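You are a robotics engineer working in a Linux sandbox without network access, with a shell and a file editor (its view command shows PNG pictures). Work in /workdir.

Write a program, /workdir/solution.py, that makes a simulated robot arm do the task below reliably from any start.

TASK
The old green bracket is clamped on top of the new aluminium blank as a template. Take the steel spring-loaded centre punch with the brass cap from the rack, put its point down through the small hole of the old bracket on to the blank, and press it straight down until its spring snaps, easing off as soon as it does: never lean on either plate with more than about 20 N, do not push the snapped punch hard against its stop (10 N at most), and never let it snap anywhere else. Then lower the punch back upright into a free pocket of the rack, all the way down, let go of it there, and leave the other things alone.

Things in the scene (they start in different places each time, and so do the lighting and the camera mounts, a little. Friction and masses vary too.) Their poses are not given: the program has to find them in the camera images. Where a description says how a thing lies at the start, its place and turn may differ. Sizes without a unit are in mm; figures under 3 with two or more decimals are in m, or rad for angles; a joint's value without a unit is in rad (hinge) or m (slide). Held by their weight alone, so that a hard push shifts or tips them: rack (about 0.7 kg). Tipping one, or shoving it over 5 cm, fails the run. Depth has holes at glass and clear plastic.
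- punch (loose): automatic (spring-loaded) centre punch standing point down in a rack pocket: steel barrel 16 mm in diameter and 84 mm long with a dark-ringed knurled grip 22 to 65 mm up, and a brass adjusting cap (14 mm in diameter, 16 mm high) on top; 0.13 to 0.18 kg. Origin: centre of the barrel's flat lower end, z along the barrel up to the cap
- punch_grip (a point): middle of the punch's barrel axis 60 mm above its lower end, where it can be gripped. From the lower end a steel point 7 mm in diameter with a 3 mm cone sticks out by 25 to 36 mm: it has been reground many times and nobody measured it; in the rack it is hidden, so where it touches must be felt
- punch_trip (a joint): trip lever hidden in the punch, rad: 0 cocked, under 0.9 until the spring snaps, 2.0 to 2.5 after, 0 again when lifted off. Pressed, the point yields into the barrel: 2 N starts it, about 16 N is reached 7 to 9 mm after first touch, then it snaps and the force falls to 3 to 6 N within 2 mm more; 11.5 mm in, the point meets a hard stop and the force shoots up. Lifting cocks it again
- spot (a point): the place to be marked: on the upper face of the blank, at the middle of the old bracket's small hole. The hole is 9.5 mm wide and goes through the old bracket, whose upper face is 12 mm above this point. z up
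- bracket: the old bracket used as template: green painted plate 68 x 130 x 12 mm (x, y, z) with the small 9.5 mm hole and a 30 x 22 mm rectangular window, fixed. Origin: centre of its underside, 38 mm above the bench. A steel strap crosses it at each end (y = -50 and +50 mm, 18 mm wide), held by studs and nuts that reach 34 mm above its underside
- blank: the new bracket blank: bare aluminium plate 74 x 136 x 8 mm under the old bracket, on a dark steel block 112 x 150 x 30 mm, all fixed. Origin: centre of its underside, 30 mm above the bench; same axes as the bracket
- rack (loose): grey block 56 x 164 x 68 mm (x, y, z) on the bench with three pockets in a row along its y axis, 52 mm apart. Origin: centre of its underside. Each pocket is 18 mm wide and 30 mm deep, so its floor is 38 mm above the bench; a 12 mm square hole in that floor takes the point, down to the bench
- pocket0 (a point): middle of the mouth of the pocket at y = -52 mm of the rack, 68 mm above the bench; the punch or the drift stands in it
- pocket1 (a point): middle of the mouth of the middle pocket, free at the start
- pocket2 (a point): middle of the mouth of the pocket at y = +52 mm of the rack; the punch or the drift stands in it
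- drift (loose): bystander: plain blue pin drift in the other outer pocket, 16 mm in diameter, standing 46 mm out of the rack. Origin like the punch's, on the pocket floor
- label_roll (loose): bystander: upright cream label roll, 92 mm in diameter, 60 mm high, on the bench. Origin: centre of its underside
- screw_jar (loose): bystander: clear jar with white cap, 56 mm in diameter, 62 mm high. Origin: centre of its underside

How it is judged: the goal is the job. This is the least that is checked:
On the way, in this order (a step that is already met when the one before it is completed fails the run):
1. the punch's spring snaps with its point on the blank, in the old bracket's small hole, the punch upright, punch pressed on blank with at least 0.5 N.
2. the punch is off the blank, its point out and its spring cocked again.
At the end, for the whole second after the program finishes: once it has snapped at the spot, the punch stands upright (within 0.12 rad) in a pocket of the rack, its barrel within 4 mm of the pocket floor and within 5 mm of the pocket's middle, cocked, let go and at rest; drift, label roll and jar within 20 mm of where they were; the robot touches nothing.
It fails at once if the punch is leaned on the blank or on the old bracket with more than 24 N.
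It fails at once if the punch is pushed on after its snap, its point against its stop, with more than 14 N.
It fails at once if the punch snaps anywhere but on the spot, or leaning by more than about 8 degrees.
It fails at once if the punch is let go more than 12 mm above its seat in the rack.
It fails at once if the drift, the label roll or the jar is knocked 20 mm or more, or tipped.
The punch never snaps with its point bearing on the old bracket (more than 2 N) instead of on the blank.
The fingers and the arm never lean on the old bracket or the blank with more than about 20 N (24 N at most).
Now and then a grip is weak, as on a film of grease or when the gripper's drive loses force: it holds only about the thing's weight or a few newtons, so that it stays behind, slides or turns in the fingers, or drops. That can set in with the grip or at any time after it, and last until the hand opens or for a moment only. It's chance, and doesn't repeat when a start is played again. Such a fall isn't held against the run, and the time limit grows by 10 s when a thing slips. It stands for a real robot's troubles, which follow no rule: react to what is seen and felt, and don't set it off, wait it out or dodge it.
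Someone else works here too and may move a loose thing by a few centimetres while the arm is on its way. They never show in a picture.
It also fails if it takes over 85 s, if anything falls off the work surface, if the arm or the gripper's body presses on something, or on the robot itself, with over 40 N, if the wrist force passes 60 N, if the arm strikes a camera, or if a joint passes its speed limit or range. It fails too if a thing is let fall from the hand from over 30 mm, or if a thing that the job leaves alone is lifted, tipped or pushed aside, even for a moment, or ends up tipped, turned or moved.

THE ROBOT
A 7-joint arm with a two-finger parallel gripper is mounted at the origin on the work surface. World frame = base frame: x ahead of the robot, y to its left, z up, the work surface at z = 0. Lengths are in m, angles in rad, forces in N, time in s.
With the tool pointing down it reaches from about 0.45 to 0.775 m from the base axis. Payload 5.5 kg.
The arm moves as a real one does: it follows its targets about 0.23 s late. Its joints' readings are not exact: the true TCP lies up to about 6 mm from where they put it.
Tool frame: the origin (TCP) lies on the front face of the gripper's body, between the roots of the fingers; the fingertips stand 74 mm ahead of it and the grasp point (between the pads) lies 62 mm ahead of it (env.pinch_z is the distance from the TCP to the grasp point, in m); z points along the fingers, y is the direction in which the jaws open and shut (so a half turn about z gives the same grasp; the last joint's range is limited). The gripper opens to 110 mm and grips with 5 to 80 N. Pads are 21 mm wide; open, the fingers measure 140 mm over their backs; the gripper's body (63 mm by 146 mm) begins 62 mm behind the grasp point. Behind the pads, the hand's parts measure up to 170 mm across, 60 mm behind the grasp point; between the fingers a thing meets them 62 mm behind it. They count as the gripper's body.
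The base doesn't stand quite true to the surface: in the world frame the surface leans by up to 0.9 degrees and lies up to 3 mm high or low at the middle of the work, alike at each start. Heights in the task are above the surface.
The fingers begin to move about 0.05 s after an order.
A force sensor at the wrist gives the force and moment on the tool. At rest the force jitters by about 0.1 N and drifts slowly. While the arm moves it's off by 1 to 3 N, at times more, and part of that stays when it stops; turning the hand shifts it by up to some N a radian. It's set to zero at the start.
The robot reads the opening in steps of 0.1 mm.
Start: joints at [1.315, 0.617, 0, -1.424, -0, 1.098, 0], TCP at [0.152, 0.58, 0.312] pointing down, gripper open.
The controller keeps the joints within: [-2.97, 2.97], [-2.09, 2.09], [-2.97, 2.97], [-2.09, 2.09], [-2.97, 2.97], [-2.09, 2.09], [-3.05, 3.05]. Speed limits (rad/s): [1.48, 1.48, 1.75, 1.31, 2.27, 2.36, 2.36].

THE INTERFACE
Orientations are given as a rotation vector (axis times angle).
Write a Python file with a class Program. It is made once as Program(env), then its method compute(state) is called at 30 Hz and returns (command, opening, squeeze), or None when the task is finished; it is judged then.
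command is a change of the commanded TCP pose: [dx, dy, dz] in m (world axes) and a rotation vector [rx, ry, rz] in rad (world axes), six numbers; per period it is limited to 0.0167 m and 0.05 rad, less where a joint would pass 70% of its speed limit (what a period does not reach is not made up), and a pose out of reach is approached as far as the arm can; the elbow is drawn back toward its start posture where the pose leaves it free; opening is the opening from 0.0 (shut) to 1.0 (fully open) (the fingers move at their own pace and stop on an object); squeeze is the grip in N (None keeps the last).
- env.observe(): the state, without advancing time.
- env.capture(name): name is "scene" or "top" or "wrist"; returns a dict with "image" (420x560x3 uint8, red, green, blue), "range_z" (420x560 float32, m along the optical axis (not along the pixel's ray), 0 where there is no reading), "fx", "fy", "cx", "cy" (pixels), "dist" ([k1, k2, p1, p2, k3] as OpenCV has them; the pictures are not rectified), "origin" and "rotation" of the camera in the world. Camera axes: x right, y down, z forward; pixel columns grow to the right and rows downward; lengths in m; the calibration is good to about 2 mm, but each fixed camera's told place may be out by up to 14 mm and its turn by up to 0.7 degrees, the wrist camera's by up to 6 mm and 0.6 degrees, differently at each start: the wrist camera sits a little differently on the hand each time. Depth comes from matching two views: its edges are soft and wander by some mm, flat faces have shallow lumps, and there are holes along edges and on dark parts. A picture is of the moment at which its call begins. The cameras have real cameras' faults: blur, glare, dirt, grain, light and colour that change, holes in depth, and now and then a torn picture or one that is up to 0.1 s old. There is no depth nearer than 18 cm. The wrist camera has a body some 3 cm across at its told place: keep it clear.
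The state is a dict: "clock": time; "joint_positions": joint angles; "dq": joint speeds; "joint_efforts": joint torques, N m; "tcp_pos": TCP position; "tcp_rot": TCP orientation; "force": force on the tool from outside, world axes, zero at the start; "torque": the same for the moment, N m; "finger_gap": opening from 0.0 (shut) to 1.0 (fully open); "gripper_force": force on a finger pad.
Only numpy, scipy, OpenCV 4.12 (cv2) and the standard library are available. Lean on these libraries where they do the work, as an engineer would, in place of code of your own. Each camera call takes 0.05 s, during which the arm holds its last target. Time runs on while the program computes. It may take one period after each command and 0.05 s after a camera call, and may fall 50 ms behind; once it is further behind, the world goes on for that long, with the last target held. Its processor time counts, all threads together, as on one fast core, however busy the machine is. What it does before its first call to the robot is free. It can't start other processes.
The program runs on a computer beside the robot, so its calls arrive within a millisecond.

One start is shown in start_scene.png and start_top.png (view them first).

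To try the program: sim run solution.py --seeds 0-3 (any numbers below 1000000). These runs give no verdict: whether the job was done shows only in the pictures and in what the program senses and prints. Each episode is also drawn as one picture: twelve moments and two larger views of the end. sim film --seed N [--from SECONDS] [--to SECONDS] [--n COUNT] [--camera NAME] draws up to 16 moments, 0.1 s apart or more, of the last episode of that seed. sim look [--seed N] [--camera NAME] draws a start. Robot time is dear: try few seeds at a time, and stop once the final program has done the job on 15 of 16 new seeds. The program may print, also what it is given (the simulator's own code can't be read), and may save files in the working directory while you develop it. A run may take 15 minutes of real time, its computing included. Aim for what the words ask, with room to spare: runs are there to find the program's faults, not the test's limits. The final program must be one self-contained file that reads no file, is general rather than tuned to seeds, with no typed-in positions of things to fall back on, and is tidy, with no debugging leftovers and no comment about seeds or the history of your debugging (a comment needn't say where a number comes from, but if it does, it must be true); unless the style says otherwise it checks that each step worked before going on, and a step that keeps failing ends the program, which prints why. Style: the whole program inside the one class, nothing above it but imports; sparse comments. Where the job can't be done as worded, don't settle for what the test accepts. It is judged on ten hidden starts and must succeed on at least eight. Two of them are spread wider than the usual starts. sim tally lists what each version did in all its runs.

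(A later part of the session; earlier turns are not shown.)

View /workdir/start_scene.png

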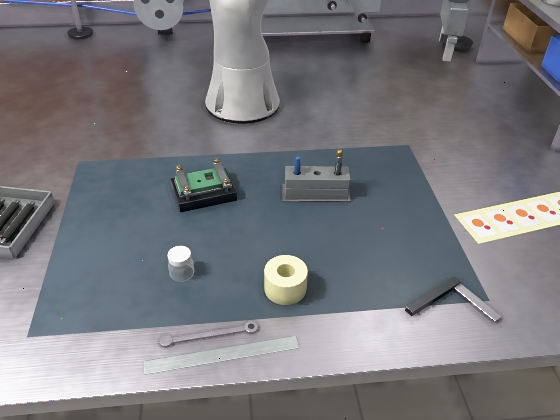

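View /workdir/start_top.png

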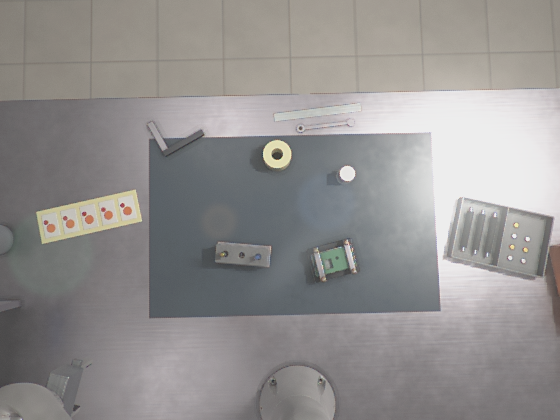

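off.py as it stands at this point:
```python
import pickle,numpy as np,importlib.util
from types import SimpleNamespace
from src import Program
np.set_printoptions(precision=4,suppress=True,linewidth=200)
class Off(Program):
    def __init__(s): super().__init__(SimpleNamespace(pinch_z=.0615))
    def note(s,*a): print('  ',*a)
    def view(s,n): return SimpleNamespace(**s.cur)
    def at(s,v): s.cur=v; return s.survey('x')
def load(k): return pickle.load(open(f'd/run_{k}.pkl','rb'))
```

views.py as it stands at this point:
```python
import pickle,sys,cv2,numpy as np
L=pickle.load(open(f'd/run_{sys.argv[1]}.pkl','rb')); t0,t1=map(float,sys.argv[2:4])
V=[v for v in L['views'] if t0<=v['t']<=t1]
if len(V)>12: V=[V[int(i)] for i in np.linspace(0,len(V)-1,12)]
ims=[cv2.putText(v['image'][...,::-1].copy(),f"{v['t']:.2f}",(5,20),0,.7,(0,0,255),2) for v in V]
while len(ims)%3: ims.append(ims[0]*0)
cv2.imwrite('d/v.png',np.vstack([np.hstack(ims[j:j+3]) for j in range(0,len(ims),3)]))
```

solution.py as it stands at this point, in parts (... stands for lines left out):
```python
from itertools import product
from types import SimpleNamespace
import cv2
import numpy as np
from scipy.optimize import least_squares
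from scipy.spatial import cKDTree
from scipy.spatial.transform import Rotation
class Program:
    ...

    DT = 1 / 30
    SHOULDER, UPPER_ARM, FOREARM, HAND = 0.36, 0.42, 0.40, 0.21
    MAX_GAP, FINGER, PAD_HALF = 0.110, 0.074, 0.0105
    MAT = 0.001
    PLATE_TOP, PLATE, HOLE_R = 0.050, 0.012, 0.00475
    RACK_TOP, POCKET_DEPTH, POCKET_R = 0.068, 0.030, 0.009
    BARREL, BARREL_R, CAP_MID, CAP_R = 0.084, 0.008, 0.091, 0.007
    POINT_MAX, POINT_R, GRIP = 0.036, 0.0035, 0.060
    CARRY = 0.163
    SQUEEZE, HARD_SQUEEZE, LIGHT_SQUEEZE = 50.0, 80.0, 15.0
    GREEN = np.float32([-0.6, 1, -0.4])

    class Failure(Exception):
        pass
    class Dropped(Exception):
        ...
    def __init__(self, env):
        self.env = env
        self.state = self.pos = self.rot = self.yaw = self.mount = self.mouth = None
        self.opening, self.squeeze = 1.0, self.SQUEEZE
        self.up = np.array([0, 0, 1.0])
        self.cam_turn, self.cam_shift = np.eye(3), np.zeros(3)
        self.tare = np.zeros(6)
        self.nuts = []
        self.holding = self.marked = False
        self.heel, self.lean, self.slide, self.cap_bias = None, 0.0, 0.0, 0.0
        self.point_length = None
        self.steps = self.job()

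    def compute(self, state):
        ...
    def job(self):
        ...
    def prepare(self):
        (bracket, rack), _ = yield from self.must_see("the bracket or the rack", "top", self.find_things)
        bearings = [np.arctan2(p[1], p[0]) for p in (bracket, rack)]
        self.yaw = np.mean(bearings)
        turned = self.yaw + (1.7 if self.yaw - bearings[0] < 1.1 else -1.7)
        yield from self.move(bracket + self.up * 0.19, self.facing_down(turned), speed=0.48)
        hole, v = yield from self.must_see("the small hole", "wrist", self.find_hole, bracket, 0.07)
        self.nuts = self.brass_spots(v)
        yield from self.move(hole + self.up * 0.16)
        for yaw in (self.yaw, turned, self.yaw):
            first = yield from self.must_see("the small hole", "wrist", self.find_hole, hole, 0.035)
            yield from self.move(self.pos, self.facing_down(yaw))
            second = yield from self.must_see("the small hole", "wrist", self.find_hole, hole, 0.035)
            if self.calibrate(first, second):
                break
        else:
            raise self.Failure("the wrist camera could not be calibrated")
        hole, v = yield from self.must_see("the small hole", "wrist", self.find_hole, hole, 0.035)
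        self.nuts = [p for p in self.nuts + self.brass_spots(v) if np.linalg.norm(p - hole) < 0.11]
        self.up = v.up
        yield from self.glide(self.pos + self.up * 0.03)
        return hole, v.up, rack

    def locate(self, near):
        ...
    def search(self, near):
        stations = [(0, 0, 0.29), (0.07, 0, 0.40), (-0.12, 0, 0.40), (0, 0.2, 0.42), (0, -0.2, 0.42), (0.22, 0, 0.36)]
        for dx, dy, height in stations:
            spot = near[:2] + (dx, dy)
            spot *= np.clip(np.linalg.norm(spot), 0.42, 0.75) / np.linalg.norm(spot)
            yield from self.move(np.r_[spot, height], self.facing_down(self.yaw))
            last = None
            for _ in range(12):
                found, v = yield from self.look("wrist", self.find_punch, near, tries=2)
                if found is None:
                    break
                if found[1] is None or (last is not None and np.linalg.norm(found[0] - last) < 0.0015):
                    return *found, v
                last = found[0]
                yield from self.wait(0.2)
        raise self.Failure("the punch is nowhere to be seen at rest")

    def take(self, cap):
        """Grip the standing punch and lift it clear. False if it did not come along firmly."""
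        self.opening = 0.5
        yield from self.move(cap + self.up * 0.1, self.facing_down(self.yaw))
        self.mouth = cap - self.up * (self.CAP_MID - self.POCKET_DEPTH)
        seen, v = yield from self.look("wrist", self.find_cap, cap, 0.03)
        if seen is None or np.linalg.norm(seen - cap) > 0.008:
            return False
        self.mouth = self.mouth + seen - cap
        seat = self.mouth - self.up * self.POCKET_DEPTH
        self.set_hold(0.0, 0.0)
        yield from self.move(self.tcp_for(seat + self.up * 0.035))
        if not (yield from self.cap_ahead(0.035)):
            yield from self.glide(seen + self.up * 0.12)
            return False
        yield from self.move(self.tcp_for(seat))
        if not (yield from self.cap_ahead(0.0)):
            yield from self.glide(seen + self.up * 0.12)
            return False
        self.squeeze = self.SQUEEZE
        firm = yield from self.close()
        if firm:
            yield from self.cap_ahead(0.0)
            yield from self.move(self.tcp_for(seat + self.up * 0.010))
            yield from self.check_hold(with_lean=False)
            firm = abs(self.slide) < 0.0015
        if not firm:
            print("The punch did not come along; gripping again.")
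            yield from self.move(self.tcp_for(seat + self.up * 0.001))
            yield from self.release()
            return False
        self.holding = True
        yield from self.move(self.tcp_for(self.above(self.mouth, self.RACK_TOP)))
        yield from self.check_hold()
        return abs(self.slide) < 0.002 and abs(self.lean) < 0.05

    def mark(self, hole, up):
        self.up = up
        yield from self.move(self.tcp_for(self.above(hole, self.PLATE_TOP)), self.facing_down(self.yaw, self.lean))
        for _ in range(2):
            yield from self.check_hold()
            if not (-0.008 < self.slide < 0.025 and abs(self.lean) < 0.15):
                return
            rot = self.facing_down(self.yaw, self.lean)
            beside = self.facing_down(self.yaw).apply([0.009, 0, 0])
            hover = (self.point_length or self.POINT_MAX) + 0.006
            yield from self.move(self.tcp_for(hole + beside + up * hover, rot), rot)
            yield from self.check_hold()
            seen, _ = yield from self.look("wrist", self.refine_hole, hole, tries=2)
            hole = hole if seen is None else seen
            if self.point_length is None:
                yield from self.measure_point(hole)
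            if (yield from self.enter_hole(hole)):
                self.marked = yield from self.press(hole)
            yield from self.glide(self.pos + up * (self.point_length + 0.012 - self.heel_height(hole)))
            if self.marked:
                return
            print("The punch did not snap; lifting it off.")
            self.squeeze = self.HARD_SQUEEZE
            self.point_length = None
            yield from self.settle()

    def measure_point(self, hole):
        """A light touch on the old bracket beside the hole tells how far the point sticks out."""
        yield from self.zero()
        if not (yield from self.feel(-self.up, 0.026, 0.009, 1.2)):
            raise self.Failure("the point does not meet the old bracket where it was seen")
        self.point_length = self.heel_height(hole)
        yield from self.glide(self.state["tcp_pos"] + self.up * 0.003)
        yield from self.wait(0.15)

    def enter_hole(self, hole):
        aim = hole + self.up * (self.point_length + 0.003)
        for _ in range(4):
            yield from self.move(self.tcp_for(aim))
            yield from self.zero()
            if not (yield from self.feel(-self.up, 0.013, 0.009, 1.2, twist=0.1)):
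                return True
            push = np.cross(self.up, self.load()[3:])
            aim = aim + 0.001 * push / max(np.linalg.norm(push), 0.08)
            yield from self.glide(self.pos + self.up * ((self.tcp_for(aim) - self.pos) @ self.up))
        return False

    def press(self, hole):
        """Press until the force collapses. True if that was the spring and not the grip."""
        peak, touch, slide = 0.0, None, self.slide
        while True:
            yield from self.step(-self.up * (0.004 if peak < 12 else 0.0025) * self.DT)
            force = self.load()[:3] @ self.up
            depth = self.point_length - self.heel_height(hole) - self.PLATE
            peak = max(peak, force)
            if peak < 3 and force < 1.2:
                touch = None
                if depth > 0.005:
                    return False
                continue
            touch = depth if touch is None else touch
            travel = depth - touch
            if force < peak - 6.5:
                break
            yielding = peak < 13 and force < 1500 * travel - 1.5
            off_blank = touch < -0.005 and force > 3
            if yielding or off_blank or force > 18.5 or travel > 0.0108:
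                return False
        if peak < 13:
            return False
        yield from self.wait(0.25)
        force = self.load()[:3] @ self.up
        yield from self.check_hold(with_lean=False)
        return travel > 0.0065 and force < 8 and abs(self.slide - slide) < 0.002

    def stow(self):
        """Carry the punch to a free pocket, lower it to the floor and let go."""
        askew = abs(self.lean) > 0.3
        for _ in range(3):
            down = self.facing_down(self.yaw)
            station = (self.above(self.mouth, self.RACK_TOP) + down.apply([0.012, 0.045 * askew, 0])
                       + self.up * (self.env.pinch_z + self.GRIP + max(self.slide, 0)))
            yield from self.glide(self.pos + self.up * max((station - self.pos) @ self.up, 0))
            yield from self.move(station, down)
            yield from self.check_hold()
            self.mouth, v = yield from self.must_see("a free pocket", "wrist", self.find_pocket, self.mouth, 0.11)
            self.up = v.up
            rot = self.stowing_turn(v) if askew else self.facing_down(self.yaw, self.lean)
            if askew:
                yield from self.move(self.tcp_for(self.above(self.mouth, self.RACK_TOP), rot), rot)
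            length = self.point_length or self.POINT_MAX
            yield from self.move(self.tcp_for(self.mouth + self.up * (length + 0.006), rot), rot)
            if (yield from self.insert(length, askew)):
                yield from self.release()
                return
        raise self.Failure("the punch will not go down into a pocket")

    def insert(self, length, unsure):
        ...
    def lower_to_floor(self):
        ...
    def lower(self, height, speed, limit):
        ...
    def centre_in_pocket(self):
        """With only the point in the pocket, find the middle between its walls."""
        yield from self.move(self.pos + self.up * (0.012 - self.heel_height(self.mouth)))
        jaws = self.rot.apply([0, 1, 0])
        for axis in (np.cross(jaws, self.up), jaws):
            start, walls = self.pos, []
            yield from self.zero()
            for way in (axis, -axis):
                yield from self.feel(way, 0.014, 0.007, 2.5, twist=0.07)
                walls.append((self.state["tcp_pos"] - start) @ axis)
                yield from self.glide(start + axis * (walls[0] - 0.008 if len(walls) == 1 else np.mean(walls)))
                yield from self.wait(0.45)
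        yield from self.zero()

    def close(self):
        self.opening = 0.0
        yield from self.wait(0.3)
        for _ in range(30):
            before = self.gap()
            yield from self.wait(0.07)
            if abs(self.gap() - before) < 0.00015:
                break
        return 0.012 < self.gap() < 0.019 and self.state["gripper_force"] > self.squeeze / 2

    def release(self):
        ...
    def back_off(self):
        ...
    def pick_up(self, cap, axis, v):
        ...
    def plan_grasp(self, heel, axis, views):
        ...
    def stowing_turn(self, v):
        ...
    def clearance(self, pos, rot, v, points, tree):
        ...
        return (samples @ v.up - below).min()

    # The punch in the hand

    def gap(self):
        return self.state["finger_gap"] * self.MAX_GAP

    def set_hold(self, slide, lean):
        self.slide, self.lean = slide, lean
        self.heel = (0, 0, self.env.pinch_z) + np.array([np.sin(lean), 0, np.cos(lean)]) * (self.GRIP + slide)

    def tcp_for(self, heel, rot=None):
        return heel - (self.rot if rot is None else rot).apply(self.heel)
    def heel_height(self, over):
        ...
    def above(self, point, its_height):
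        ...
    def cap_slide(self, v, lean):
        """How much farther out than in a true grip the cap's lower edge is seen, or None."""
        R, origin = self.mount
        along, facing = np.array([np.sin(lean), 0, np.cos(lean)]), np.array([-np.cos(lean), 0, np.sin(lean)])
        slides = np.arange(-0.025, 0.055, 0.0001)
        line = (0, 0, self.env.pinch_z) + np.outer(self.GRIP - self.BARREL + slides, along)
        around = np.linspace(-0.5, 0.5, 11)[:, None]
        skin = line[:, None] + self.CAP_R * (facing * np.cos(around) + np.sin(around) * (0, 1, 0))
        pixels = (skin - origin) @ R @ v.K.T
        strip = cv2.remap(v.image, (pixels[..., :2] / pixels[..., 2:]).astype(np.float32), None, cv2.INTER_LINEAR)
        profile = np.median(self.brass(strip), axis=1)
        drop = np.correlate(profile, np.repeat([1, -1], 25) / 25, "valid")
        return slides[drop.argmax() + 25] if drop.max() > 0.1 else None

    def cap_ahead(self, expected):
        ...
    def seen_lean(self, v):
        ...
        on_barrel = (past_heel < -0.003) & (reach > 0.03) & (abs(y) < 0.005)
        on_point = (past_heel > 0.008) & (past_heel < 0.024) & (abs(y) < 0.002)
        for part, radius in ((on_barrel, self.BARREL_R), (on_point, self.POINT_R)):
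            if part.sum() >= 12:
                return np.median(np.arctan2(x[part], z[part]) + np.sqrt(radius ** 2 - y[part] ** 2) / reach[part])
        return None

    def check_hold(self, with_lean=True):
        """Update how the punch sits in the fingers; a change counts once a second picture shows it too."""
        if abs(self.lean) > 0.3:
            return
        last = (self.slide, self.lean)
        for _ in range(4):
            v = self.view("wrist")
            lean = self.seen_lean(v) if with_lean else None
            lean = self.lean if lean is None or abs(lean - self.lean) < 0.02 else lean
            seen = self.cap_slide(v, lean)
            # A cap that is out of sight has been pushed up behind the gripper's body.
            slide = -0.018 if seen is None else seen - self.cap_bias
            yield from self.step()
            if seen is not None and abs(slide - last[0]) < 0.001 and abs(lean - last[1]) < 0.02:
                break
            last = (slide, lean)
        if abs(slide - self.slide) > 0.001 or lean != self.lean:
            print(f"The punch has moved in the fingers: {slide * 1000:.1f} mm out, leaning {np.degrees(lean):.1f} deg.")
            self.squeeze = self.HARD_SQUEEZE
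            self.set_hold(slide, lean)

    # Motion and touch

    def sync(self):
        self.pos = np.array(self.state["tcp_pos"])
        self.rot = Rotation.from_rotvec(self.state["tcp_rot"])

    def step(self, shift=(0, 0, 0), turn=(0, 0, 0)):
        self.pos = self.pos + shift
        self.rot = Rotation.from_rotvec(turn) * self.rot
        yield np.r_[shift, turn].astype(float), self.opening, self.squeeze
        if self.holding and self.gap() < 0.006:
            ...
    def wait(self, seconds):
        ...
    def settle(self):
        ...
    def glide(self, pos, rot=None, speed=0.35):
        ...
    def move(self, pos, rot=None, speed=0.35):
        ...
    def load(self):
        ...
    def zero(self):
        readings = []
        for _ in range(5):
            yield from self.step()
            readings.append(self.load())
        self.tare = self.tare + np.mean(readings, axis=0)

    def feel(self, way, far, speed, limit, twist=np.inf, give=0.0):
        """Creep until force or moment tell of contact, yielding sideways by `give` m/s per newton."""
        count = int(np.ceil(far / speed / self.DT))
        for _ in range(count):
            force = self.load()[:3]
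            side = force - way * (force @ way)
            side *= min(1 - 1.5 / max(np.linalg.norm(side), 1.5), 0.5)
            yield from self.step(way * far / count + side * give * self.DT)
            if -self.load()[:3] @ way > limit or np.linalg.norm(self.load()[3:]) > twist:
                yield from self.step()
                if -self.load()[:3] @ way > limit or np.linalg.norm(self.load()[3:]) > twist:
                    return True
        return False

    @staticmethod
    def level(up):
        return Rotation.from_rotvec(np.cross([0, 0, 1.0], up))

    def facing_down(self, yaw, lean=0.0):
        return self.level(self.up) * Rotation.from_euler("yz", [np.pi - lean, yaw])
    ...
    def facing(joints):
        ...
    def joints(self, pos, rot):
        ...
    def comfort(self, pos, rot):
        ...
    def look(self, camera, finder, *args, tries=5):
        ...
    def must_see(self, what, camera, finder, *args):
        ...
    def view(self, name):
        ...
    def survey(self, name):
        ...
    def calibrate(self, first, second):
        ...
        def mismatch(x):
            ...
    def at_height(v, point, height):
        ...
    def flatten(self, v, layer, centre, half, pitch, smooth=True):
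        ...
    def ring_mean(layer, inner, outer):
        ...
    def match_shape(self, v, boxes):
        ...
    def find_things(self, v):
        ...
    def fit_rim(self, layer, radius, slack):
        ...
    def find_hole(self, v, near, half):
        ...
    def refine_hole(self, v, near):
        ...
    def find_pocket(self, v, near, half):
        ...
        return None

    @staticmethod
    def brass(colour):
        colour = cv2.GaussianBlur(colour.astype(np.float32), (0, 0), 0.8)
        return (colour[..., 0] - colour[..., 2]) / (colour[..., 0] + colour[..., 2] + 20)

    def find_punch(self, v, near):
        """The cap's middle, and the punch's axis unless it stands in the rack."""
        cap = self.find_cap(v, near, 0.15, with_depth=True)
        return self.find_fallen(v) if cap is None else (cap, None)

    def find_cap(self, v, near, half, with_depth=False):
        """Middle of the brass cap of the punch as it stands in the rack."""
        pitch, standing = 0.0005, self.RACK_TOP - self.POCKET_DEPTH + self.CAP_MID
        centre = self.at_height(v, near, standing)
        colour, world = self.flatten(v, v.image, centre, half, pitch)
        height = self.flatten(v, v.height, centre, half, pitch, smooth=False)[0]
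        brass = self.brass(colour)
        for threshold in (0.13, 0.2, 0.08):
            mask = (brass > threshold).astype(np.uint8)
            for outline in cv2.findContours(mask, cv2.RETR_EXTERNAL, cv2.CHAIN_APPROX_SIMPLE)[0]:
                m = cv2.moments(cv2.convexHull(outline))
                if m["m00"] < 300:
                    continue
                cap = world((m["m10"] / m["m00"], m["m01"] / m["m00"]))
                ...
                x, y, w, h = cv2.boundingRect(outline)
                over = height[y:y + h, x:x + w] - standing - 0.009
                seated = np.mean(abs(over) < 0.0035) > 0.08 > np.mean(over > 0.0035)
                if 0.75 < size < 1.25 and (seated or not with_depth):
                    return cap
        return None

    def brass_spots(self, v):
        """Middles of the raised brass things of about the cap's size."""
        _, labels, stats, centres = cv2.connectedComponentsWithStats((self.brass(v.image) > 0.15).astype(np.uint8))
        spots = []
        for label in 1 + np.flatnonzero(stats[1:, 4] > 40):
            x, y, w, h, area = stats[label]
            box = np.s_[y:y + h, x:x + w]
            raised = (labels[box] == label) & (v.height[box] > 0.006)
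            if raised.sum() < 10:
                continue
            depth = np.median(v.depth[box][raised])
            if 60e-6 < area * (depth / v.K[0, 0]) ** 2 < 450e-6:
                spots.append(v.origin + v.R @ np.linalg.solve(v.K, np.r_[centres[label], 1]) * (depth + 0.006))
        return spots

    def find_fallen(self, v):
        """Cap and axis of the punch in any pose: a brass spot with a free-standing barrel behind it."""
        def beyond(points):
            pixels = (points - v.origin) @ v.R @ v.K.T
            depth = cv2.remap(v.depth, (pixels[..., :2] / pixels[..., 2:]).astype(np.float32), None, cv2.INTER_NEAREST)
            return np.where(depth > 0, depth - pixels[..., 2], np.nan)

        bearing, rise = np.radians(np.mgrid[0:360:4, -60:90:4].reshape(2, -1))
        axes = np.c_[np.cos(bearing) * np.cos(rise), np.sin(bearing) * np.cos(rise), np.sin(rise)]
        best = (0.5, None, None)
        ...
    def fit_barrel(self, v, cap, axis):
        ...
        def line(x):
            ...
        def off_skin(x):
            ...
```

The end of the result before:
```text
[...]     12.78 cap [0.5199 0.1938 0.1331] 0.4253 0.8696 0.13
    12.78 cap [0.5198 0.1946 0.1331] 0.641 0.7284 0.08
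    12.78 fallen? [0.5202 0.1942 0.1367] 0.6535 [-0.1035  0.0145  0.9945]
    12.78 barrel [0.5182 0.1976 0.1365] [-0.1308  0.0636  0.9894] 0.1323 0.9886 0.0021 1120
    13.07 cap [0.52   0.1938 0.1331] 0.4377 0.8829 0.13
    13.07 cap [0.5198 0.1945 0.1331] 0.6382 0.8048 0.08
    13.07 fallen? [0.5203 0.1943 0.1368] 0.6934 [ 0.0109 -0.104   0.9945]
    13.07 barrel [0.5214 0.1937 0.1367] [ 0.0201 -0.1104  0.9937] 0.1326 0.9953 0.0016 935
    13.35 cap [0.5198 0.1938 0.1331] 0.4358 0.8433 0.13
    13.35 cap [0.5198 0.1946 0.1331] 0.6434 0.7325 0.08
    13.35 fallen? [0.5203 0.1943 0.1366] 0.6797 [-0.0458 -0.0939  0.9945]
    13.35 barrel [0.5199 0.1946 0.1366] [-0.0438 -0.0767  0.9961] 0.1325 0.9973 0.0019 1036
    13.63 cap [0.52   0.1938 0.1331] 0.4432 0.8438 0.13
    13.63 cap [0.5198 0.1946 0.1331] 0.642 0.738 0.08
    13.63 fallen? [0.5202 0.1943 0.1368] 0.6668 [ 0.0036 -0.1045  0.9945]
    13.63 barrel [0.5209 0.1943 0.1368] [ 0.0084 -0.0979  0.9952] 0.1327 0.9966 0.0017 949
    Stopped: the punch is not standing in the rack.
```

```bash
cd /workdir; python3 views.py 7 7 11.1; ls -la d/*.pkl; grep drawn d/log_6.txt; sim film --seed 6 --from 11 --to 15 --n 6 --camera wrist
```

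View /workdir/d/v.png

```text
-rw-r--r-- 1 agent agent 11531195 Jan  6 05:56 d/a4139.pkl
-rw-r--r-- 1 agent agent 11531195 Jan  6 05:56 d/a5290.pkl
-rw-r--r-- 1 agent agent 11531195 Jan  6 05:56 d/a5725.pkl
-rw-r--r-- 1 agent agent 11531195 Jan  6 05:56 d/a6311.pkl
-rw-r--r-- 1 agent agent 20656705 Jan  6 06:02 d/run_0.pkl
-rw-r--r-- 1 agent agent 20603150 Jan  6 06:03 d/run_1.pkl
-rw-r--r-- 1 agent agent 33720895 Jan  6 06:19 d/run_2.pkl
-rw-r--r-- 1 agent agent 33693092 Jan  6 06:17 d/run_3.pkl
-rw-r--r-- 1 agent agent 67108864 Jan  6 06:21 d/run_4.pkl
-rw-r--r-- 1 agent agent 33666862 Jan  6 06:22 d/run_5.pkl
-rw-r--r-- 1 agent agent 26583886 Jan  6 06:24 d/run_7.pkl
seed 6 drawn, picture: /workdir/pics/film_14_6.png
picture: /workdir/pics/part_0_6.png
```

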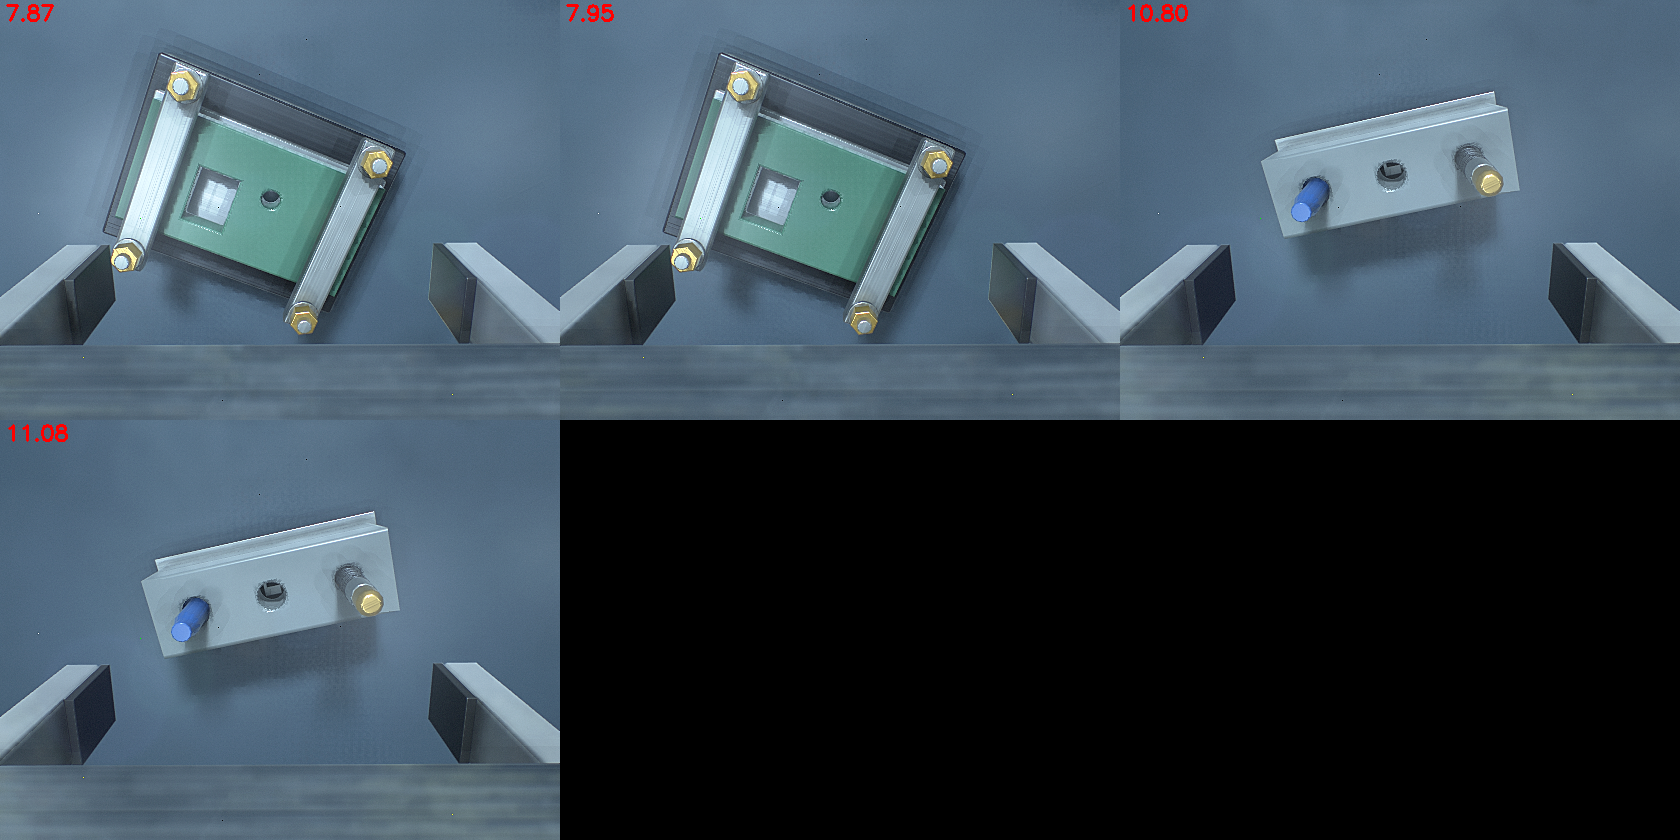

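```bash
cd /workdir; cat > ed.py <<'E'
import re
class Ed:
    def __init__(s): s.s=open('src.py').read()
    def rep(s,a,b):
        assert s.s.count(a)==1,(s.s.count(a),a); s.s=s.s.replace(a,b)
    def fn(s,name,new):
        m=re.search(rf'^    def {name}\(.*?(?=^    (def |@|# )|\Z)',s.s,re.S|re.M); assert m,name
        s.s=s.s[:m.start()]+(new.strip('\n')+'\n\n' if new else '')+s.s[m.end():]
    def save(s): open('src.py','w').write(s.s.rstrip()+'\n')
E
python3 - <<'E'
from ed import Ed
e=Ed()
e.fn('fit_rim','''
    def fit_rim(self, layer, radius, slack, smear=(0, 0)):
        """Centre of the circle, drawn out by +-smear, across which the layer rises outward (pixels)."""
        angles = np.linspace(0, 2 * np.pi, 72, endpoint=False)
        spokes = np.c_[np.cos(angles), np.sin(angles)]
        out = spokes[:, None].astype(np.float32)
        feet = np.sign(spokes @ smear)[:, None] * smear
        layer = cv2.GaussianBlur(layer, (0, 0), 1.5)
        centre = np.full(2, len(layer) // 2, float)
        for width in (slack, slack / 2):
            radii = np.arange(radius - width, radius + width, 0.25)
            grid = (centre + feet[:, None] + spokes[:, None] * radii[:, None]).astype(np.float32)
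            rise = (cv2.remap(layer, grid + out, None, cv2.INTER_CUBIC)
                    - cv2.remap(layer, grid - out, None, cv2.INTER_CUBIC))
            edge = centre + spokes * radii[rise.argmax(axis=1), None]
            fit = least_squares(lambda c: np.linalg.norm(edge - c[:2], axis=1) - c[2],
                                np.r_[centre, radius], loss="cauchy", f_scale=0.7)
            centre = fit.x[:2]
        self.note("rim", fit.x[2] / radius, np.mean(abs(fit.fun) < 1.5), centre - len(layer) // 2)
        return centre if np.mean(abs(fit.fun) < 1.5) > 0.55 and abs(fit.x[2] - radius) < 3 else None
''')
e.fn('find_punch','''
    def find_punch(self, v, near):
        """The cap's middle, and the punch's axis unless it stands in the rack."""
        top = self.RACK_TOP - self.POCKET_DEPTH + self.CAP_TOP
        height, world = self.flatten(v, v.height, self.at_height(v, near, top), 0.25, 0.001, smooth=False)
        level = (abs(height - top + 0.001) < 0.004) * 1.0 - (height > top + 0.004)
        _, score, _, pixel = cv2.minMaxLoc(self.ring_mean(level, 0, 7.5))
        self.note("top", score, world(pixel))
        if score < 0.3 or (height > top + 0.006).sum() > 40:
            return self.find_fallen(v)
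        rough = world(pixel) - v.up * (self.CAP_TOP - self.CAP_MID)
        cap = self.refine_cap(v, rough)
        return rough if cap is None else cap, None
''')
e.fn('find_cap','''
    def refine_cap(self, v, near):
        pitch = 0.0003
        centre = self.at_height(v, near, self.RACK_TOP - self.POCKET_DEPTH + self.CAP_MID)
        colour, world = self.flatten(v, v.image, centre, 0.018, pitch)
        ray = self.level(v.up).inv().apply(centre - v.origin)
        smear = ray[:2] / ray[2] * (self.CAP_MID - self.BARREL) / pitch
        for layer in (-self.brass(colour), colour[..., 2] - colour[..., 0]):
            pixel = self.fit_rim(layer, self.CAP_R / pitch, 9, smear)
            if pixel is not None:
                self.note("cap", world(pixel), (world(pixel) - centre) * 1000)
                return world(pixel)
        return None
''')
e.fn('brass_spots','''
    def brass_spots(self, v):
        """Middles of the raised, warm-coloured things of about the cap's size."""
        brass, spots = self.brass(v.image), []
        for threshold in (0.14, 0.08, 0.22, 0.03):
            _, labels, stats, centres = cv2.connectedComponentsWithStats((brass > threshold).astype(np.uint8))
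            for label in np.flatnonzero((stats[:, 4] > 50) & (stats[:, 4] < 2500)):
                x, y, w, h, area = stats[label]
                box = np.s_[y:y + h, x:x + w]
                raised = (labels[box] == label) & (v.height[box] > 0.006)
                if raised.sum() < 10:
                    continue
                depth = np.median(v.depth[box][raised])
                scale = depth / v.K[0, 0]
                spot = v.origin + v.R @ np.linalg.solve(v.K, np.r_[centres[label], 1]) * (depth + 0.006)
                sized = 100e-6 < area * scale ** 2 < 400e-6 and max(w, h) * scale < 0.027
                if sized and all(np.linalg.norm(spot - other) > 0.01 for other in spots):
                    spots.append(spot)
        return spots
''')
e.rep("BARREL, BARREL_R, CAP_MID, CAP_R = 0.084, 0.008, 0.091, 0.007","BARREL, BARREL_R = 0.084, 0.008\n    CAP_MID, CAP_TOP, CAP_R = 0.091, 0.100, 0.007")
e.rep("""        return slides[drop.argmax() + 25] if drop.max() > 0.1 else None""","""        self.note("drop", drop.max(), np.delete(drop, np.s_[max(drop.argmax() - 40, 0):drop.argmax() + 40]).max())
        return slides[drop.argmax() + 25] if drop.max() > 0.04 else None""")
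e.save()
E
python3 -c "
from off import *
p=Off()
for k in (0,1,2,3,5,7):
  L=load(k); print('seed',k,[a[1:] for t,a in L['notes'] if a[0] in('POCKET',)],[a[1] for t,a in L['notes'] if a[0]=='cap'][:3]); cap=None
  for v in L['views']:
    if 10<v['t']<(13.6 if k!=7 else 12) or v is L['views'][-1] and k>1:
      w=p.at(v)
      if v['origin'][2]>.33: cap=p.find_punch(w,v['tcp'])[0]
      else: p.refine_cap(w,cap)
"
```

```text
seed 0 [(array([ 0.1671,  0.4271, -0.0224]),)] [array([0.5751, 0.3465, 0.1388]), array([0.6839, 0.1738, 0.1365]), array([0.575 , 0.3468, 0.1387])]
   top 0.7796609997749329 [0.5771 0.3453 0.1478]
   rim 0.9553225748281801 0.9444444444444444 [-6.4468  3.2466]
   cap [0.5752 0.3464 0.1388] [-1.9341  0.9739  0.0103]
   rim 0.9506706847394426 0.9305555555555556 [-0.2273  0.8209]
   cap [0.5751 0.3467 0.1387] [-0.0682  0.2463  0.0036]
seed 1 [(array([ 0.0077,  0.3574, -0.0585]),)] [array([0.61  , 0.1444, 0.1345]), array([0.6098, 0.1443, 0.1343])]
   top 0.8135592937469482 [0.6123 0.1459 0.1435]
   rim 0.9417401960895109 0.9861111111111112 [-7.3655 -4.9836]
   cap [0.6101 0.1445 0.1345] [-2.2096 -1.4948 -0.0287]
   rim 0.9406629139791279 0.9027777777777778 [-0.0057 -1.1724]
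   cap [0.6101 0.1442 0.1343] [-0.0017 -0.3517 -0.0054]
seed 2 [(array([ 0.3433, -0.1203,  0.3118]), array([ 0.9985, -0.0049,  0.3167]))] [array([0.4575, 0.2041, 0.134 ]), array([0.4577, 0.2039, 0.1338]), array([0.458 , 0.2033, 0.134 ])]
   top 0.7740113139152527 [0.4592 0.2023 0.143 ]
   rim 0.9599171931093483 0.9444444444444444 [-3.0822  2.8336]
   cap [0.4583 0.2033 0.134 ] [-0.9247  0.85    0.0092]
   rim 0.9527857929922211 0.9583333333333334 [-1.5344  1.3745]
   cap [0.4579 0.2037 0.1338] [-0.4603  0.4123  0.0051]
   top 0.7740113139152527 [0.4599 0.2029 0.143 ]
   rim 0.9581099901203153 0.9861111111111112 [-5.5516  0.3528]
   cap [0.4583 0.2032 0.134 ] [-1.6655  0.1059 -0.0051]
seed 3 [(array([ 0.6859, -0.1143, -0.0588]), array([ 2.0002,  0.0009, -0.053 ]))] [array([0.5469, 0.2123, 0.134 ]), array([0.5463, 0.2121, 0.1342]), array([0.5469, 0.2116, 0.1341])]
   top 0.8757061958312988 [0.5487 0.2101 0.143 ]
   rim 0.9517371561632267 0.9027777777777778 [-5.7449  5.9009]
   cap [0.547  0.2121 0.134 ] [-1.7235  1.7701  0.0228]
   rim 0.9434716309169611 0.9027777777777778 [-1.3463  0.1257]
   cap [0.5466 0.2121 0.1342] [-0.4039  0.0377 -0.0005]
   top 0.8135592937469482 [0.5485 0.2111 0.1431]
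   rim 0.9557488045694026 0.8611111111111112 [-4.2256  1.112 ]
   cap [0.5472 0.2115 0.1341] [-1.2677  0.3336  0.0016]
seed 5 [(array([ 0.5293, -0.0124, -0.2635]), array([ 1.0008,  1.0039, -0.2464]))] [array([0.4997, 0.2189, 0.1331]), array([0.499 , 0.2187, 0.1335]), array([0.4995, 0.2181, 0.1332])]
   top 0.909604549407959 [0.5012 0.218  0.1421]
   rim 0.981240984766295 0.7916666666666666 [-4.3651  1.8982]
   cap [0.4999 0.2187 0.1331] [-1.3095  0.5694  0.0053]
   rim 0.9886903364427032 0.9166666666666666 [-2.3089  0.2573]
   cap [0.4992 0.2188 0.1335] [-0.6927  0.0772 -0.0006]
   rim 0.9702672036466488 0.9583333333333334 [-3.4218  0.0762]
   cap [0.4989 0.2188 0.1337] [-1.0265  0.0229 -0.0019]
   top 0.8531073331832886 [0.5011 0.2189 0.1422]
   rim 0.9721409991367221 0.875 [-4.616  -3.0826]
   cap [0.4997 0.2181 0.1332] [-1.3848 -0.9246 -0.0183]
seed 7 [] [array([0.52  , 0.1937, 0.1331]), array([0.5198, 0.1945, 0.1331]), array([0.52  , 0.1937, 0.1331])]
   top 0.7740113139152527 [0.5216 0.1971 0.1421]
   rim 0.9519967675883525 0.8194444444444444 [-3.8525 -4.9127]
   cap [0.5205 0.1958 0.1331] [-1.1557 -1.4736 -0.0264]
   top 0.7796609997749329 [0.5216 0.1972 0.1421]
   rim 0.9522441280201831 0.8333333333333334 [-3.6926 -4.8798]
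   cap [0.5205 0.1958 0.1331] [-1.1077 -1.4637 -0.026 ]
   top 0.7683615684509277 [0.5216 0.1972 0.1421]
   rim 0.9527200452883082 0.8611111111111112 [-3.5152 -4.9499]
   cap [0.5205 0.1958 0.1331] [-1.0545 -1.4848 -0.0262]
   top 0.7796609997749329 [0.5216 0.1972 0.1421]
   rim 0.9537418355004545 0.875 [-3.4735 -5.0702]
   cap [0.5206 0.1958 0.1331] [-1.042  -1.5209 -0.0268]
   top 0.7570621371269226 [0.5216 0.1972 0.1421]
   rim 0.9543398809125155 0.8611111111111112 [-3.4585 -5.0412]
   cap [0.5206 0.1958 0.1331] [-1.0375 -1.5121 -0.0268]
   top 0.7683615684509277 [0.5216 0.1972 0.1421]
   rim 0.9501435046741447 0.8472222222222222 [-3.5773 -5.058 ]
   cap [0.5205 0.1958 0.1331] [-1.0732 -1.5172 -0.0271]
```

```bash
cd /workdir; python3 - <<'E'
from ed import Ed
e=Ed()
e.rep("""        level = (abs(height - top + 0.001) < 0.004) * 1.0 - (height > top + 0.004)
        _, score, _, pixel = cv2.minMaxLoc(self.ring_mean(level, 0, 7.5))
""","""        level, higher = abs(height - top + 0.001) < 0.004, height > top + 0.006
        _, score, _, pixel = cv2.minMaxLoc(self.ring_mean(level, 0, 7.5) - 10 * self.ring_mean(higher, 0, 20))
""")
e.rep("if score < 0.3 or (height > top + 0.006).sum() > 40:","if score < 0.3:")
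e.rep("self.CAP_R / pitch, 9, smear","self.CAP_R / pitch, 11, smear")
e.fn('take','''
    def take(self, cap):
        """Grip the standing punch and lift it clear. False if it was moved or is not held firmly."""
        self.opening = 0.5
        self.mouth = cap - self.up * (self.CAP_MID - self.POCKET_DEPTH)
        yield from self.move(cap + self.up * 0.1, self.facing_down(self.yaw))
        seen, _ = yield from self.look("wrist", self.refine_cap, cap)
        if seen is None:
            return False
        self.mouth = self.mouth + seen - cap
        seat = self.mouth - self.up * self.POCKET_DEPTH
        self.set_hold(0.0, 0.0)
        grasp = self.tcp_for(seat)
        yield from self.move(grasp)
        for _ in range(3):
            if not (yield from self.cap_between_fingers()):
                break
            self.squeeze = self.SQUEEZE
            if (yield from self.close()):
                yield from self.move(grasp + self.up * 0.008)
                yield from self.check_hold(with_lean=False)
                if abs(self.slide) < 0.0015:
                    self.holding = True
                    yield from self.move(self.tcp_for(self.above(self.mouth, self.RACK_TOP)))
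                    yield from self.check_hold()
                    return abs(self.slide) < 0.002 and abs(self.lean) < 0.05 and self.grip_is_strong()
                yield from self.move(grasp)
            print("The grip is weak; gripping again.")
            yield from self.open()
            self.set_hold(0.0, 0.0)
        yield from self.glide(grasp + self.up * 0.08)
        return False
''')
e.fn('cap_ahead','''
    def cap_between_fingers(self):
        for _ in range(3):
            seen = self.cap_slide(self.view("wrist"), 0.0)
            yield from self.step()
            self.note("ahead", seen)
            if seen is not None and abs(seen) < 0.003:
                self.cap_bias = seen
                return True
        return False
''')
e.fn('release','''
    def open(self):
        self.holding = False
        self.opening = 0.35
        for _ in range(4):
            yield from self.wait(0.35)
            if self.gap() > 0.025:
                return
        raise self.Failure("the fingers do not open")

    def release(self):
        yield from self.open()
        yield from self.glide(self.pos + self.rot.apply([0, 0, -0.07]))
        if self.pos[2] < 0.22:
            yield from self.glide(self.pos + self.up * (0.26 - self.pos[2]))
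''')
e.rep("""0.019 and self.state["gripper_force"] > self.squeeze / 2""","0.019 and self.grip_is_strong()")
e.rep("""    def set_hold(""",'''    def grip_is_strong(self):
        return self.state["gripper_force"] > self.SQUEEZE / 2

    def set_hold(''')
e.fn('mark','''
    def mark(self, hole, up):
        """Try to make the mark. Gives up, for a new grip in the rack, if the punch is not held well."""
        self.up = up
        yield from self.move(self.tcp_for(self.above(hole, self.PLATE_TOP)), self.facing_down(self.yaw, self.lean))
        yield from self.check_hold()
        if not (-0.008 < self.slide < 0.025 and abs(self.lean) < 0.15 and self.grip_is_strong()):
            return
        rot = self.facing_down(self.yaw, self.lean)
        beside = self.facing_down(self.yaw).apply([0.009, 0, 0])
        yield from self.move(self.tcp_for(hole + beside + up * (self.point_length + 0.004), rot), rot)
        yield from self.check_hold()
        if (self.facing_down(self.yaw, self.lean) * rot.inv()).magnitude() > 0.06:
            return
        seen, _ = yield from self.look("wrist", self.refine_hole, hole, tries=2)
        self.note("HOLE2", None if seen is None else (seen - hole) * 1000)
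        hole = hole if seen is None else seen
        if (yield from self.measure_point(hole)) and (yield from self.enter_hole(hole)):
            self.marked = yield from self.press(hole)
        yield from self.glide(self.pos + up * 0.026)
        if not self.marked:
            print("The punch did not snap; taking it back for a new grip.")
''')
e.fn('measure_point','''
    def measure_point(self, hole):
        """A light touch on the old bracket beside the hole tells how far the point sticks out."""
        yield from self.zero()
        if not (yield from self.feel(-self.up, 0.024, 0.009, 1.2)):
            return False
        length = self.heel_height(hole)
        self.note("length", length)
        yield from self.glide(self.state["tcp_pos"] + self.up * 0.003)
        yield from self.wait(0.15)
        if not self.POINT_MIN - 0.005 < length < self.POINT_MAX + 0.004:
            return False
        self.point_length = length
        return True
''')
e.rep("POINT_MAX, POINT_R, GRIP = 0.036,","POINT_MIN, POINT_MAX, POINT_R, GRIP = 0.025, 0.036,")
e.rep("self.point_length = None","self.point_length = self.POINT_MAX")
e.rep("""            length = self.point_length or self.POINT_MAX
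            yield from self.move(self.tcp_for(self.mouth + self.up * (length + 0.006), rot), rot)
            if (yield from self.insert(length, askew)):""","""            hover = self.point_length + (0.008 if askew else 0.004)
            yield from self.move(self.tcp_for(self.mouth + self.up * hover, rot), rot)
            if (yield from self.insert(askew)):""")
e.rep("""            yield from self.glide(self.pos + self.up * max((station - self.pos) @ self.up, 0))
""","""            yield from self.glide(self.pos + self.up * max((station - self.pos) @ self.up - 0.02, 0))
""")
e.fn('press','''
    def press(self, hole):
        """Press until the force collapses. True if that was the spring and not the grip."""
        def depth():
            return self.point_length - self.heel_height(hole) - self.PLATE

        peak, trail, slips = 0.0, [], 0
        for _ in range(300):
            yield from self.step(-self.up * (0.005 if peak < 11 else 0.0025) * self.DT)
            force = self.load()[:3] @ self.up
            peak = max(peak, force)
            trail.append((depth(), force))
            if force > 18.5 or force > 9 + 2000 * depth() > 2:
                self.note("hard", depth(), force)
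                return False
            earlier = [f for d, f in trail if 0.0015 < depth() - d < 0.002]
            level = depth() > 0.002 and peak < 13.5 and bool(earlier) and force < np.mean(earlier) + 1
            if not (level or force < peak - 6.5 or depth() > 0.0102):
                continue
            self.note("stop", level, depth(), peak, force)
            slide = self.slide
            yield from self.wait(0.25)
            yield from self.check_hold(with_lean=False)
            force = self.load()[:3] @ self.up
            self.note("rest", depth(), force, self.load()[3:])
            if peak > 13 and force < 8 and depth() > 0.008:
                return True
            slips += 1
            if slips > 1 or self.slide == slide or self.slide < -0.011:
                return False
            peak, trail = force, []
        return False
''')
e.fn('insert','''
    def insert(self, unsure):
        """Lower the punch from over the pocket's mouth. True once it is down on the floor."""
        yield from self.zero()
        if (yield from self.lower(self.point_length - 0.005, 0.013, 1.5)) or (yield from self.lower(0.012, 0.018, 1.5)):
            self.note("tip blocked", self.heel_height(self.mouth), self.load())
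            yield from self.glide(self.pos + self.up * 0.008)
            return False
        for nudge in ((0, 0), (0, 0), (1, 0), (-2, 0), (1, 1), (0, -2)):
            if any(nudge):
                yield from self.move(self.pos + np.r_[nudge, 0] * 0.001)
            elif unsure:
                yield from self.centre_in_pocket()
            yield from self.lower_to_floor()
            yield from self.step(self.up * ((self.state["tcp_pos"] - self.pos) @ self.up + 0.0003))
            yield from self.wait(0.1)
            yield from self.check_hold(with_lean=False)
            short = self.heel_height(self.mouth) + self.POCKET_DEPTH
            self.note("short", short, self.load())
            if short < 0.008:
                return True
            unsure = True
            yield from self.move(self.pos + self.up * max(0.005 - self.heel_height(self.mouth), 0.005))
            yield from self.zero()
        return False
''')
e.rep("""        yield from self.move(self.pos + self.up * (0.012 - self.heel_height(self.mouth)))
""","""        yield from self.move(self.pos + self.up * max(0.010 - self.heel_height(self.mouth), 0))
""")
e.fn('check_hold','''
    def check_hold(self, with_lean=True):
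        """Update how the punch sits in the fingers; a change counts once a second picture shows it too."""
        if abs(self.lean) > 0.3:
            return
        last = (self.slide, self.lean)
        for _ in range(5):
            v = self.view("wrist")
            lean = self.seen_lean(v) if with_lean else None
            self.note("lean", lean)
            lean = self.lean if lean is None or abs(lean - self.lean) < 0.025 else lean
            seen = self.cap_slide(v, lean)
            yield from self.step()
            if seen is None:
                continue
            slide = seen - self.cap_bias
            self.note("slide", slide)
            if abs(slide - last[0]) < 0.001 and abs(lean - last[1]) < 0.025:
                break
            last = (slide, lean)
        else:
            return
        if abs(slide - self.slide) > 0.001 or lean != self.lean:
            print(f"The punch has moved in the fingers: {slide * 1000:.1f} mm out, leaning {np.degrees(lean):.1f} deg.")
            self.squeeze = self.HARD_SQUEEZE
            self.set_hold(slide, lean)
''')
e.fn('feel','''
    def feel(self, way, far, speed, limit, twist=np.inf, give=0.0):
        """Creep until force or moment tell of contact, yielding sideways by `give` m/s per newton."""
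        count, before = int(np.ceil(far / speed / self.DT)), 0.0
        for _ in range(count):
            force = self.load()[:3]
            side = force - way * (force @ way)
            side *= min(1 - 1.5 / max(np.linalg.norm(side), 1.5), 0.5)
            yield from self.step(way * far / count + side * give * self.DT)
            strain = max(-self.load()[:3] @ way / limit, np.linalg.norm(self.load()[3:]) / twist)
            if strain > 1.7 or min(strain, before) > 1:
                return True
            before = strain
        return False
''')
e.save()
E
cat > hooks.py <<'E'


import pickle, time, os
Base = Program
class Program(Base):
    def __init__(s, env):
        np.set_printoptions(precision=4, suppress=True, linewidth=200)
        s.f=open('d/rSEED/log.pkl','wb'); s.k=0; s.T={}; super().__init__(env)
    def note(s,*a):
        t=s.state['clock']; s.T.setdefault(a[0],t); pickle.dump(('notes',(t,a)),s.f); print(f'{t:.2f}',*[round(float(x),4) if isinstance(x,(float,np.floating)) else x for x in a])
    def view(s,name):
        v=super().view(name); s.k+=1
        with open(f'd/rSEED/v{s.k:03d}.pkl','wb') as f: pickle.dump(dict(vars(v),t=s.state['clock'],name=name),f)
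        return v
    def compute(s,st):
        r=super().compute(st)
        pickle.dump(('st',dict(st,cmd=s.pos.copy())),s.f); s.f.flush()
        for key,delay,dur,op,sq in [INJECT]:
            if r is not None and key in s.T and 0<=st['clock']-s.T[key]-delay<dur: r=(r[0],op,sq)
        return r
E
cat > go.sh <<'E'
#!/bin/bash
grep -v 'self\.note(' src.py > solution.py
for s in "$@"; do rm -rf d/r$s; mkdir d/r$s
 cat src.py hooks.py | sed "s/SEED/$s/; s/INJECT/$INJ/" > dev_$s.py; sim run dev_$s.py --seeds $s > d/log_$s.txt 2>&1; rm dev_$s.py; grep -v -E "${HIDE:-match|hole |rim |lean None|slide -?0.000}|^1 run" d/log_$s.txt
done
E
cat > ld.py <<'E'
import pickle,glob
def load(k):
    L=dict(st=[],notes=[],views=[pickle.load(open(f,'rb')) for f in sorted(glob.glob(f'd/r{k}/v*'))]); f=open(f'd/r{k}/log.pkl','rb')
    try:
        while 1: a,b=pickle.load(f); L[a].append(b)
    except Exception: return L
E
sed -i "s|^L=pickle.load(open(f'd/run_{sys.argv\[1\]}.pkl','rb'))|from ld import load; L=load(sys.argv[1])|" plot.py views.py; echo "from ld import load" >> off.py; df -h . | tail -1
./go.sh 6 7; INJ="('closed',3.6,0.3,0.25,None)" ./go.sh 8
```

```text
/dev/vda        252G  2.2G   79G   3% /
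seed 6: ran (43.75 s, 0.08 s of it while the program computed)
  peaks (forces smoothed over 0.04 s; joint_speed as a share of its limit): {'wrist_N': 14.9, 'joint_speed': 0.52}
  printed:
    8.30 calib [ 0.0033 -0.0043  0.0006  0.0017] 0.003
    8.38 HOLE [ 0.5169 -0.1865  0.0507] [-0.0017 -0.0136  0.9999] 8
    11.45 top 0.8362 [0.5646 0.288  0.1465]
    11.45 cap [0.5634 0.289  0.1375] [-1.2332  0.8887  0.011 ]
    12.80 cap [0.5633 0.2895 0.1373] [-0.05    0.5064  0.0081]
    14.12 drop 0.0817 0.0269
    14.20 ahead 0.0002
    14.57 closed 0.0151 49.9988
    15.27 drop 0.206 0.0575
    16.75 lean 0.0061
    16.75 drop 0.2118 0.1115
    19.77 lean 0.0114
    19.77 drop 0.148 0.0349
    21.08 lean 0.0078
    21.08 drop 0.163 0.0336
    21.33 HOLE2 None
    23.17 length 0.0271
    29.37 stop False 0.0097 16.3082 9.1583
    29.63 drop 0.1413 0.051
    29.72 rest 0.0104 4.3098 [-0.0351  0.0645 -0.0006]
    33.58 lean 0.0093
    33.58 drop 0.1629 0.0667
    33.67 POCKET [-0.292  -0.0382  0.1951] [0.9993 0.9969 0.2152]
    40.22 drop 0.1944 0.0552
    40.30 slide 0.0
    40.30 short -0.0002 [-0.3067 -0.1532  1.9299 -0.0341  0.0749  0.0038]
    42.37 top 0.7288 [0.5639 0.2894 0.1465]
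    42.37 cap [0.5632 0.2895 0.1375] [-0.8105 -0.0798 -0.0039]
    Done: the spot is marked and the punch stands in the rack.
seed 6 drawn, picture: /workdir/pics/film_16_6.png
seed 7: ran (40.9 s)
  peaks (forces smoothed over 0.04 s; joint_speed as a share of its limit): {'wrist_N': 14.74, 'joint_speed': 0.53}
  printed:
    7.87 calib [-0.0019 -0.0077  0.0005 -0.0026] -0.0006
    7.95 HOLE [ 0.5418 -0.1253  0.0501] [-0.0021 -0.014   0.9999] 8
    10.72 top 0.7853 [0.522  0.1976 0.1429]
    10.72 cap [0.5205 0.1958 0.1339] [-1.5174 -1.9048 -0.0343]
    12.07 cap [0.5202 0.1959 0.134 ] [-0.2694  0.0966  0.0008]
    13.38 drop 0.2018 0.1128
    13.47 ahead -0.0002
    13.83 closed 0.0151 49.9988
    14.53 drop 0.2269 0.0734
    14.62 slide 0.0
    16.02 lean -0.0118
    16.02 drop 0.2312 0.0461
    18.23 lean -0.0099
    18.23 drop 0.2151 0.0566
    18.32 slide 0.0
    19.55 lean -0.0117
    19.55 drop 0.2228 0.0564
    19.63 slide 0.0
    19.72 HOLE2 [ 0.1437 -0.3181  0.1345]
    20.82 length 0.0335
    27.05 stop False 0.0098 16.8558 9.6953
    27.32 drop 0.2339 0.0525
    27.40 slide 0.0
    27.40 rest 0.0105 4.7588 [ 0.0166  0.0773 -0.0014]
    30.43 lean -0.0066
    30.43 drop 0.2336 0.0494
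    30.52 slide 0.0
    30.52 POCKET [ 0.4007 -0.0998 -0.0951] [ 2.0003  0.0014 -0.0883]
    37.33 drop 0.2044 0.0791
    37.42 short 0.0001 [-0.1969 -0.4191  2.2201 -0.0521  0.1194  0.0144]
    39.52 top 0.8136 [0.5226 0.1957 0.1429]
    39.52 cap [0.5207 0.1955 0.1339] [-1.8421 -0.4175 -0.0118]
    Done: the spot is marked and the punch stands in the rack.
seed 7 drawn, picture: /workdir/pics/film_17_7.png
seed 8: ran (23.05 s, 0.13 s of it while the program computed)
  peaks (forces smoothed over 0.04 s; joint_speed as a share of its limit): {'wrist_N': 3.04, 'joint_speed': 0.51}
  printed:
    7.88 calib [-0.005  -0.0029 -0.0011 -0.0033] -0.0004
    7.97 HOLE [ 0.5022 -0.0823  0.0513] [-0.002  -0.0144  0.9999] 8
    10.73 top 0.8757 [0.5545 0.2644 0.1449]
    10.73 cap [0.5528 0.2655 0.1359] [-1.6662  0.9488  0.0103]
    12.12 cap [0.5521 0.2657 0.136 ] [-0.7344  0.2084  0.0016]
    13.43 drop 0.2713 0.0402
    13.52 ahead -0.0
    13.88 closed 0.0151 49.9979
    14.58 drop 0.2639 0.0302
    16.07 lean -0.001
    16.07 drop 0.2735 0.0317
    The punch has left the fingers; looking for it.
    19.48 top 0.0 [ 0.2578 -0.3225  0.1357]
    19.48 fallen? [ 0.4707 -0.1165  0.0593] 0.6805 [-0.9613 -0.2756  0.    ]
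    19.48 barrel [ 0.4709 -0.1171  0.0587] [-0.9498 -0.3127 -0.0118] 0.0578 -0.0054 0.0016 3444
    19.77 top 0.0 [ 0.2578 -0.3224  0.1357]
    19.77 fallen? [ 0.4707 -0.1165  0.0595] 0.5891 [-0.9113 -0.4057  0.0698]
    19.77 barrel [ 0.4719 -0.1191  0.0595] [-0.886  -0.4623  0.0349] 0.0586 0.0431 0.0019 2194
    20.05 top 0.0 [ 0.2578 -0.3225  0.1358]
    20.05 fallen? [ 0.4706 -0.1165  0.0593] 0.6535 [-0.9613 -0.2756  0.    ]
    20.05 barrel [ 0.4707 -0.117   0.0591] [-0.9499 -0.3125 -0.0045] 0.0582 0.0015 0.0016 3445
    20.33 top 0.0 [ 0.2578 -0.3225  0.1358]
    20.33 fallen? [ 0.4706 -0.1165  0.059 ] 0.6372 [-0.9613 -0.2756  0.    ]
    20.33 barrel [ 0.4707 -0.117   0.0588] [-0.9509 -0.3094 -0.0097] 0.0579 -0.0036 0.0016 3448
    21.58 fallen? [ 0.4717 -0.1165  0.059 ] 0.5336 [-0.9135 -0.4067  0.    ]
    21.58 barrel [ 0.4717 -0.1166  0.059 ] [-0.9402 -0.3407  0.0006] 0.0581 0.0072 0.0019 3489
    Stopped: the fallen punch lies where the hand cannot grip it.
seed 8 drawn, picture: /workdir/pics/film_18_8.png
```

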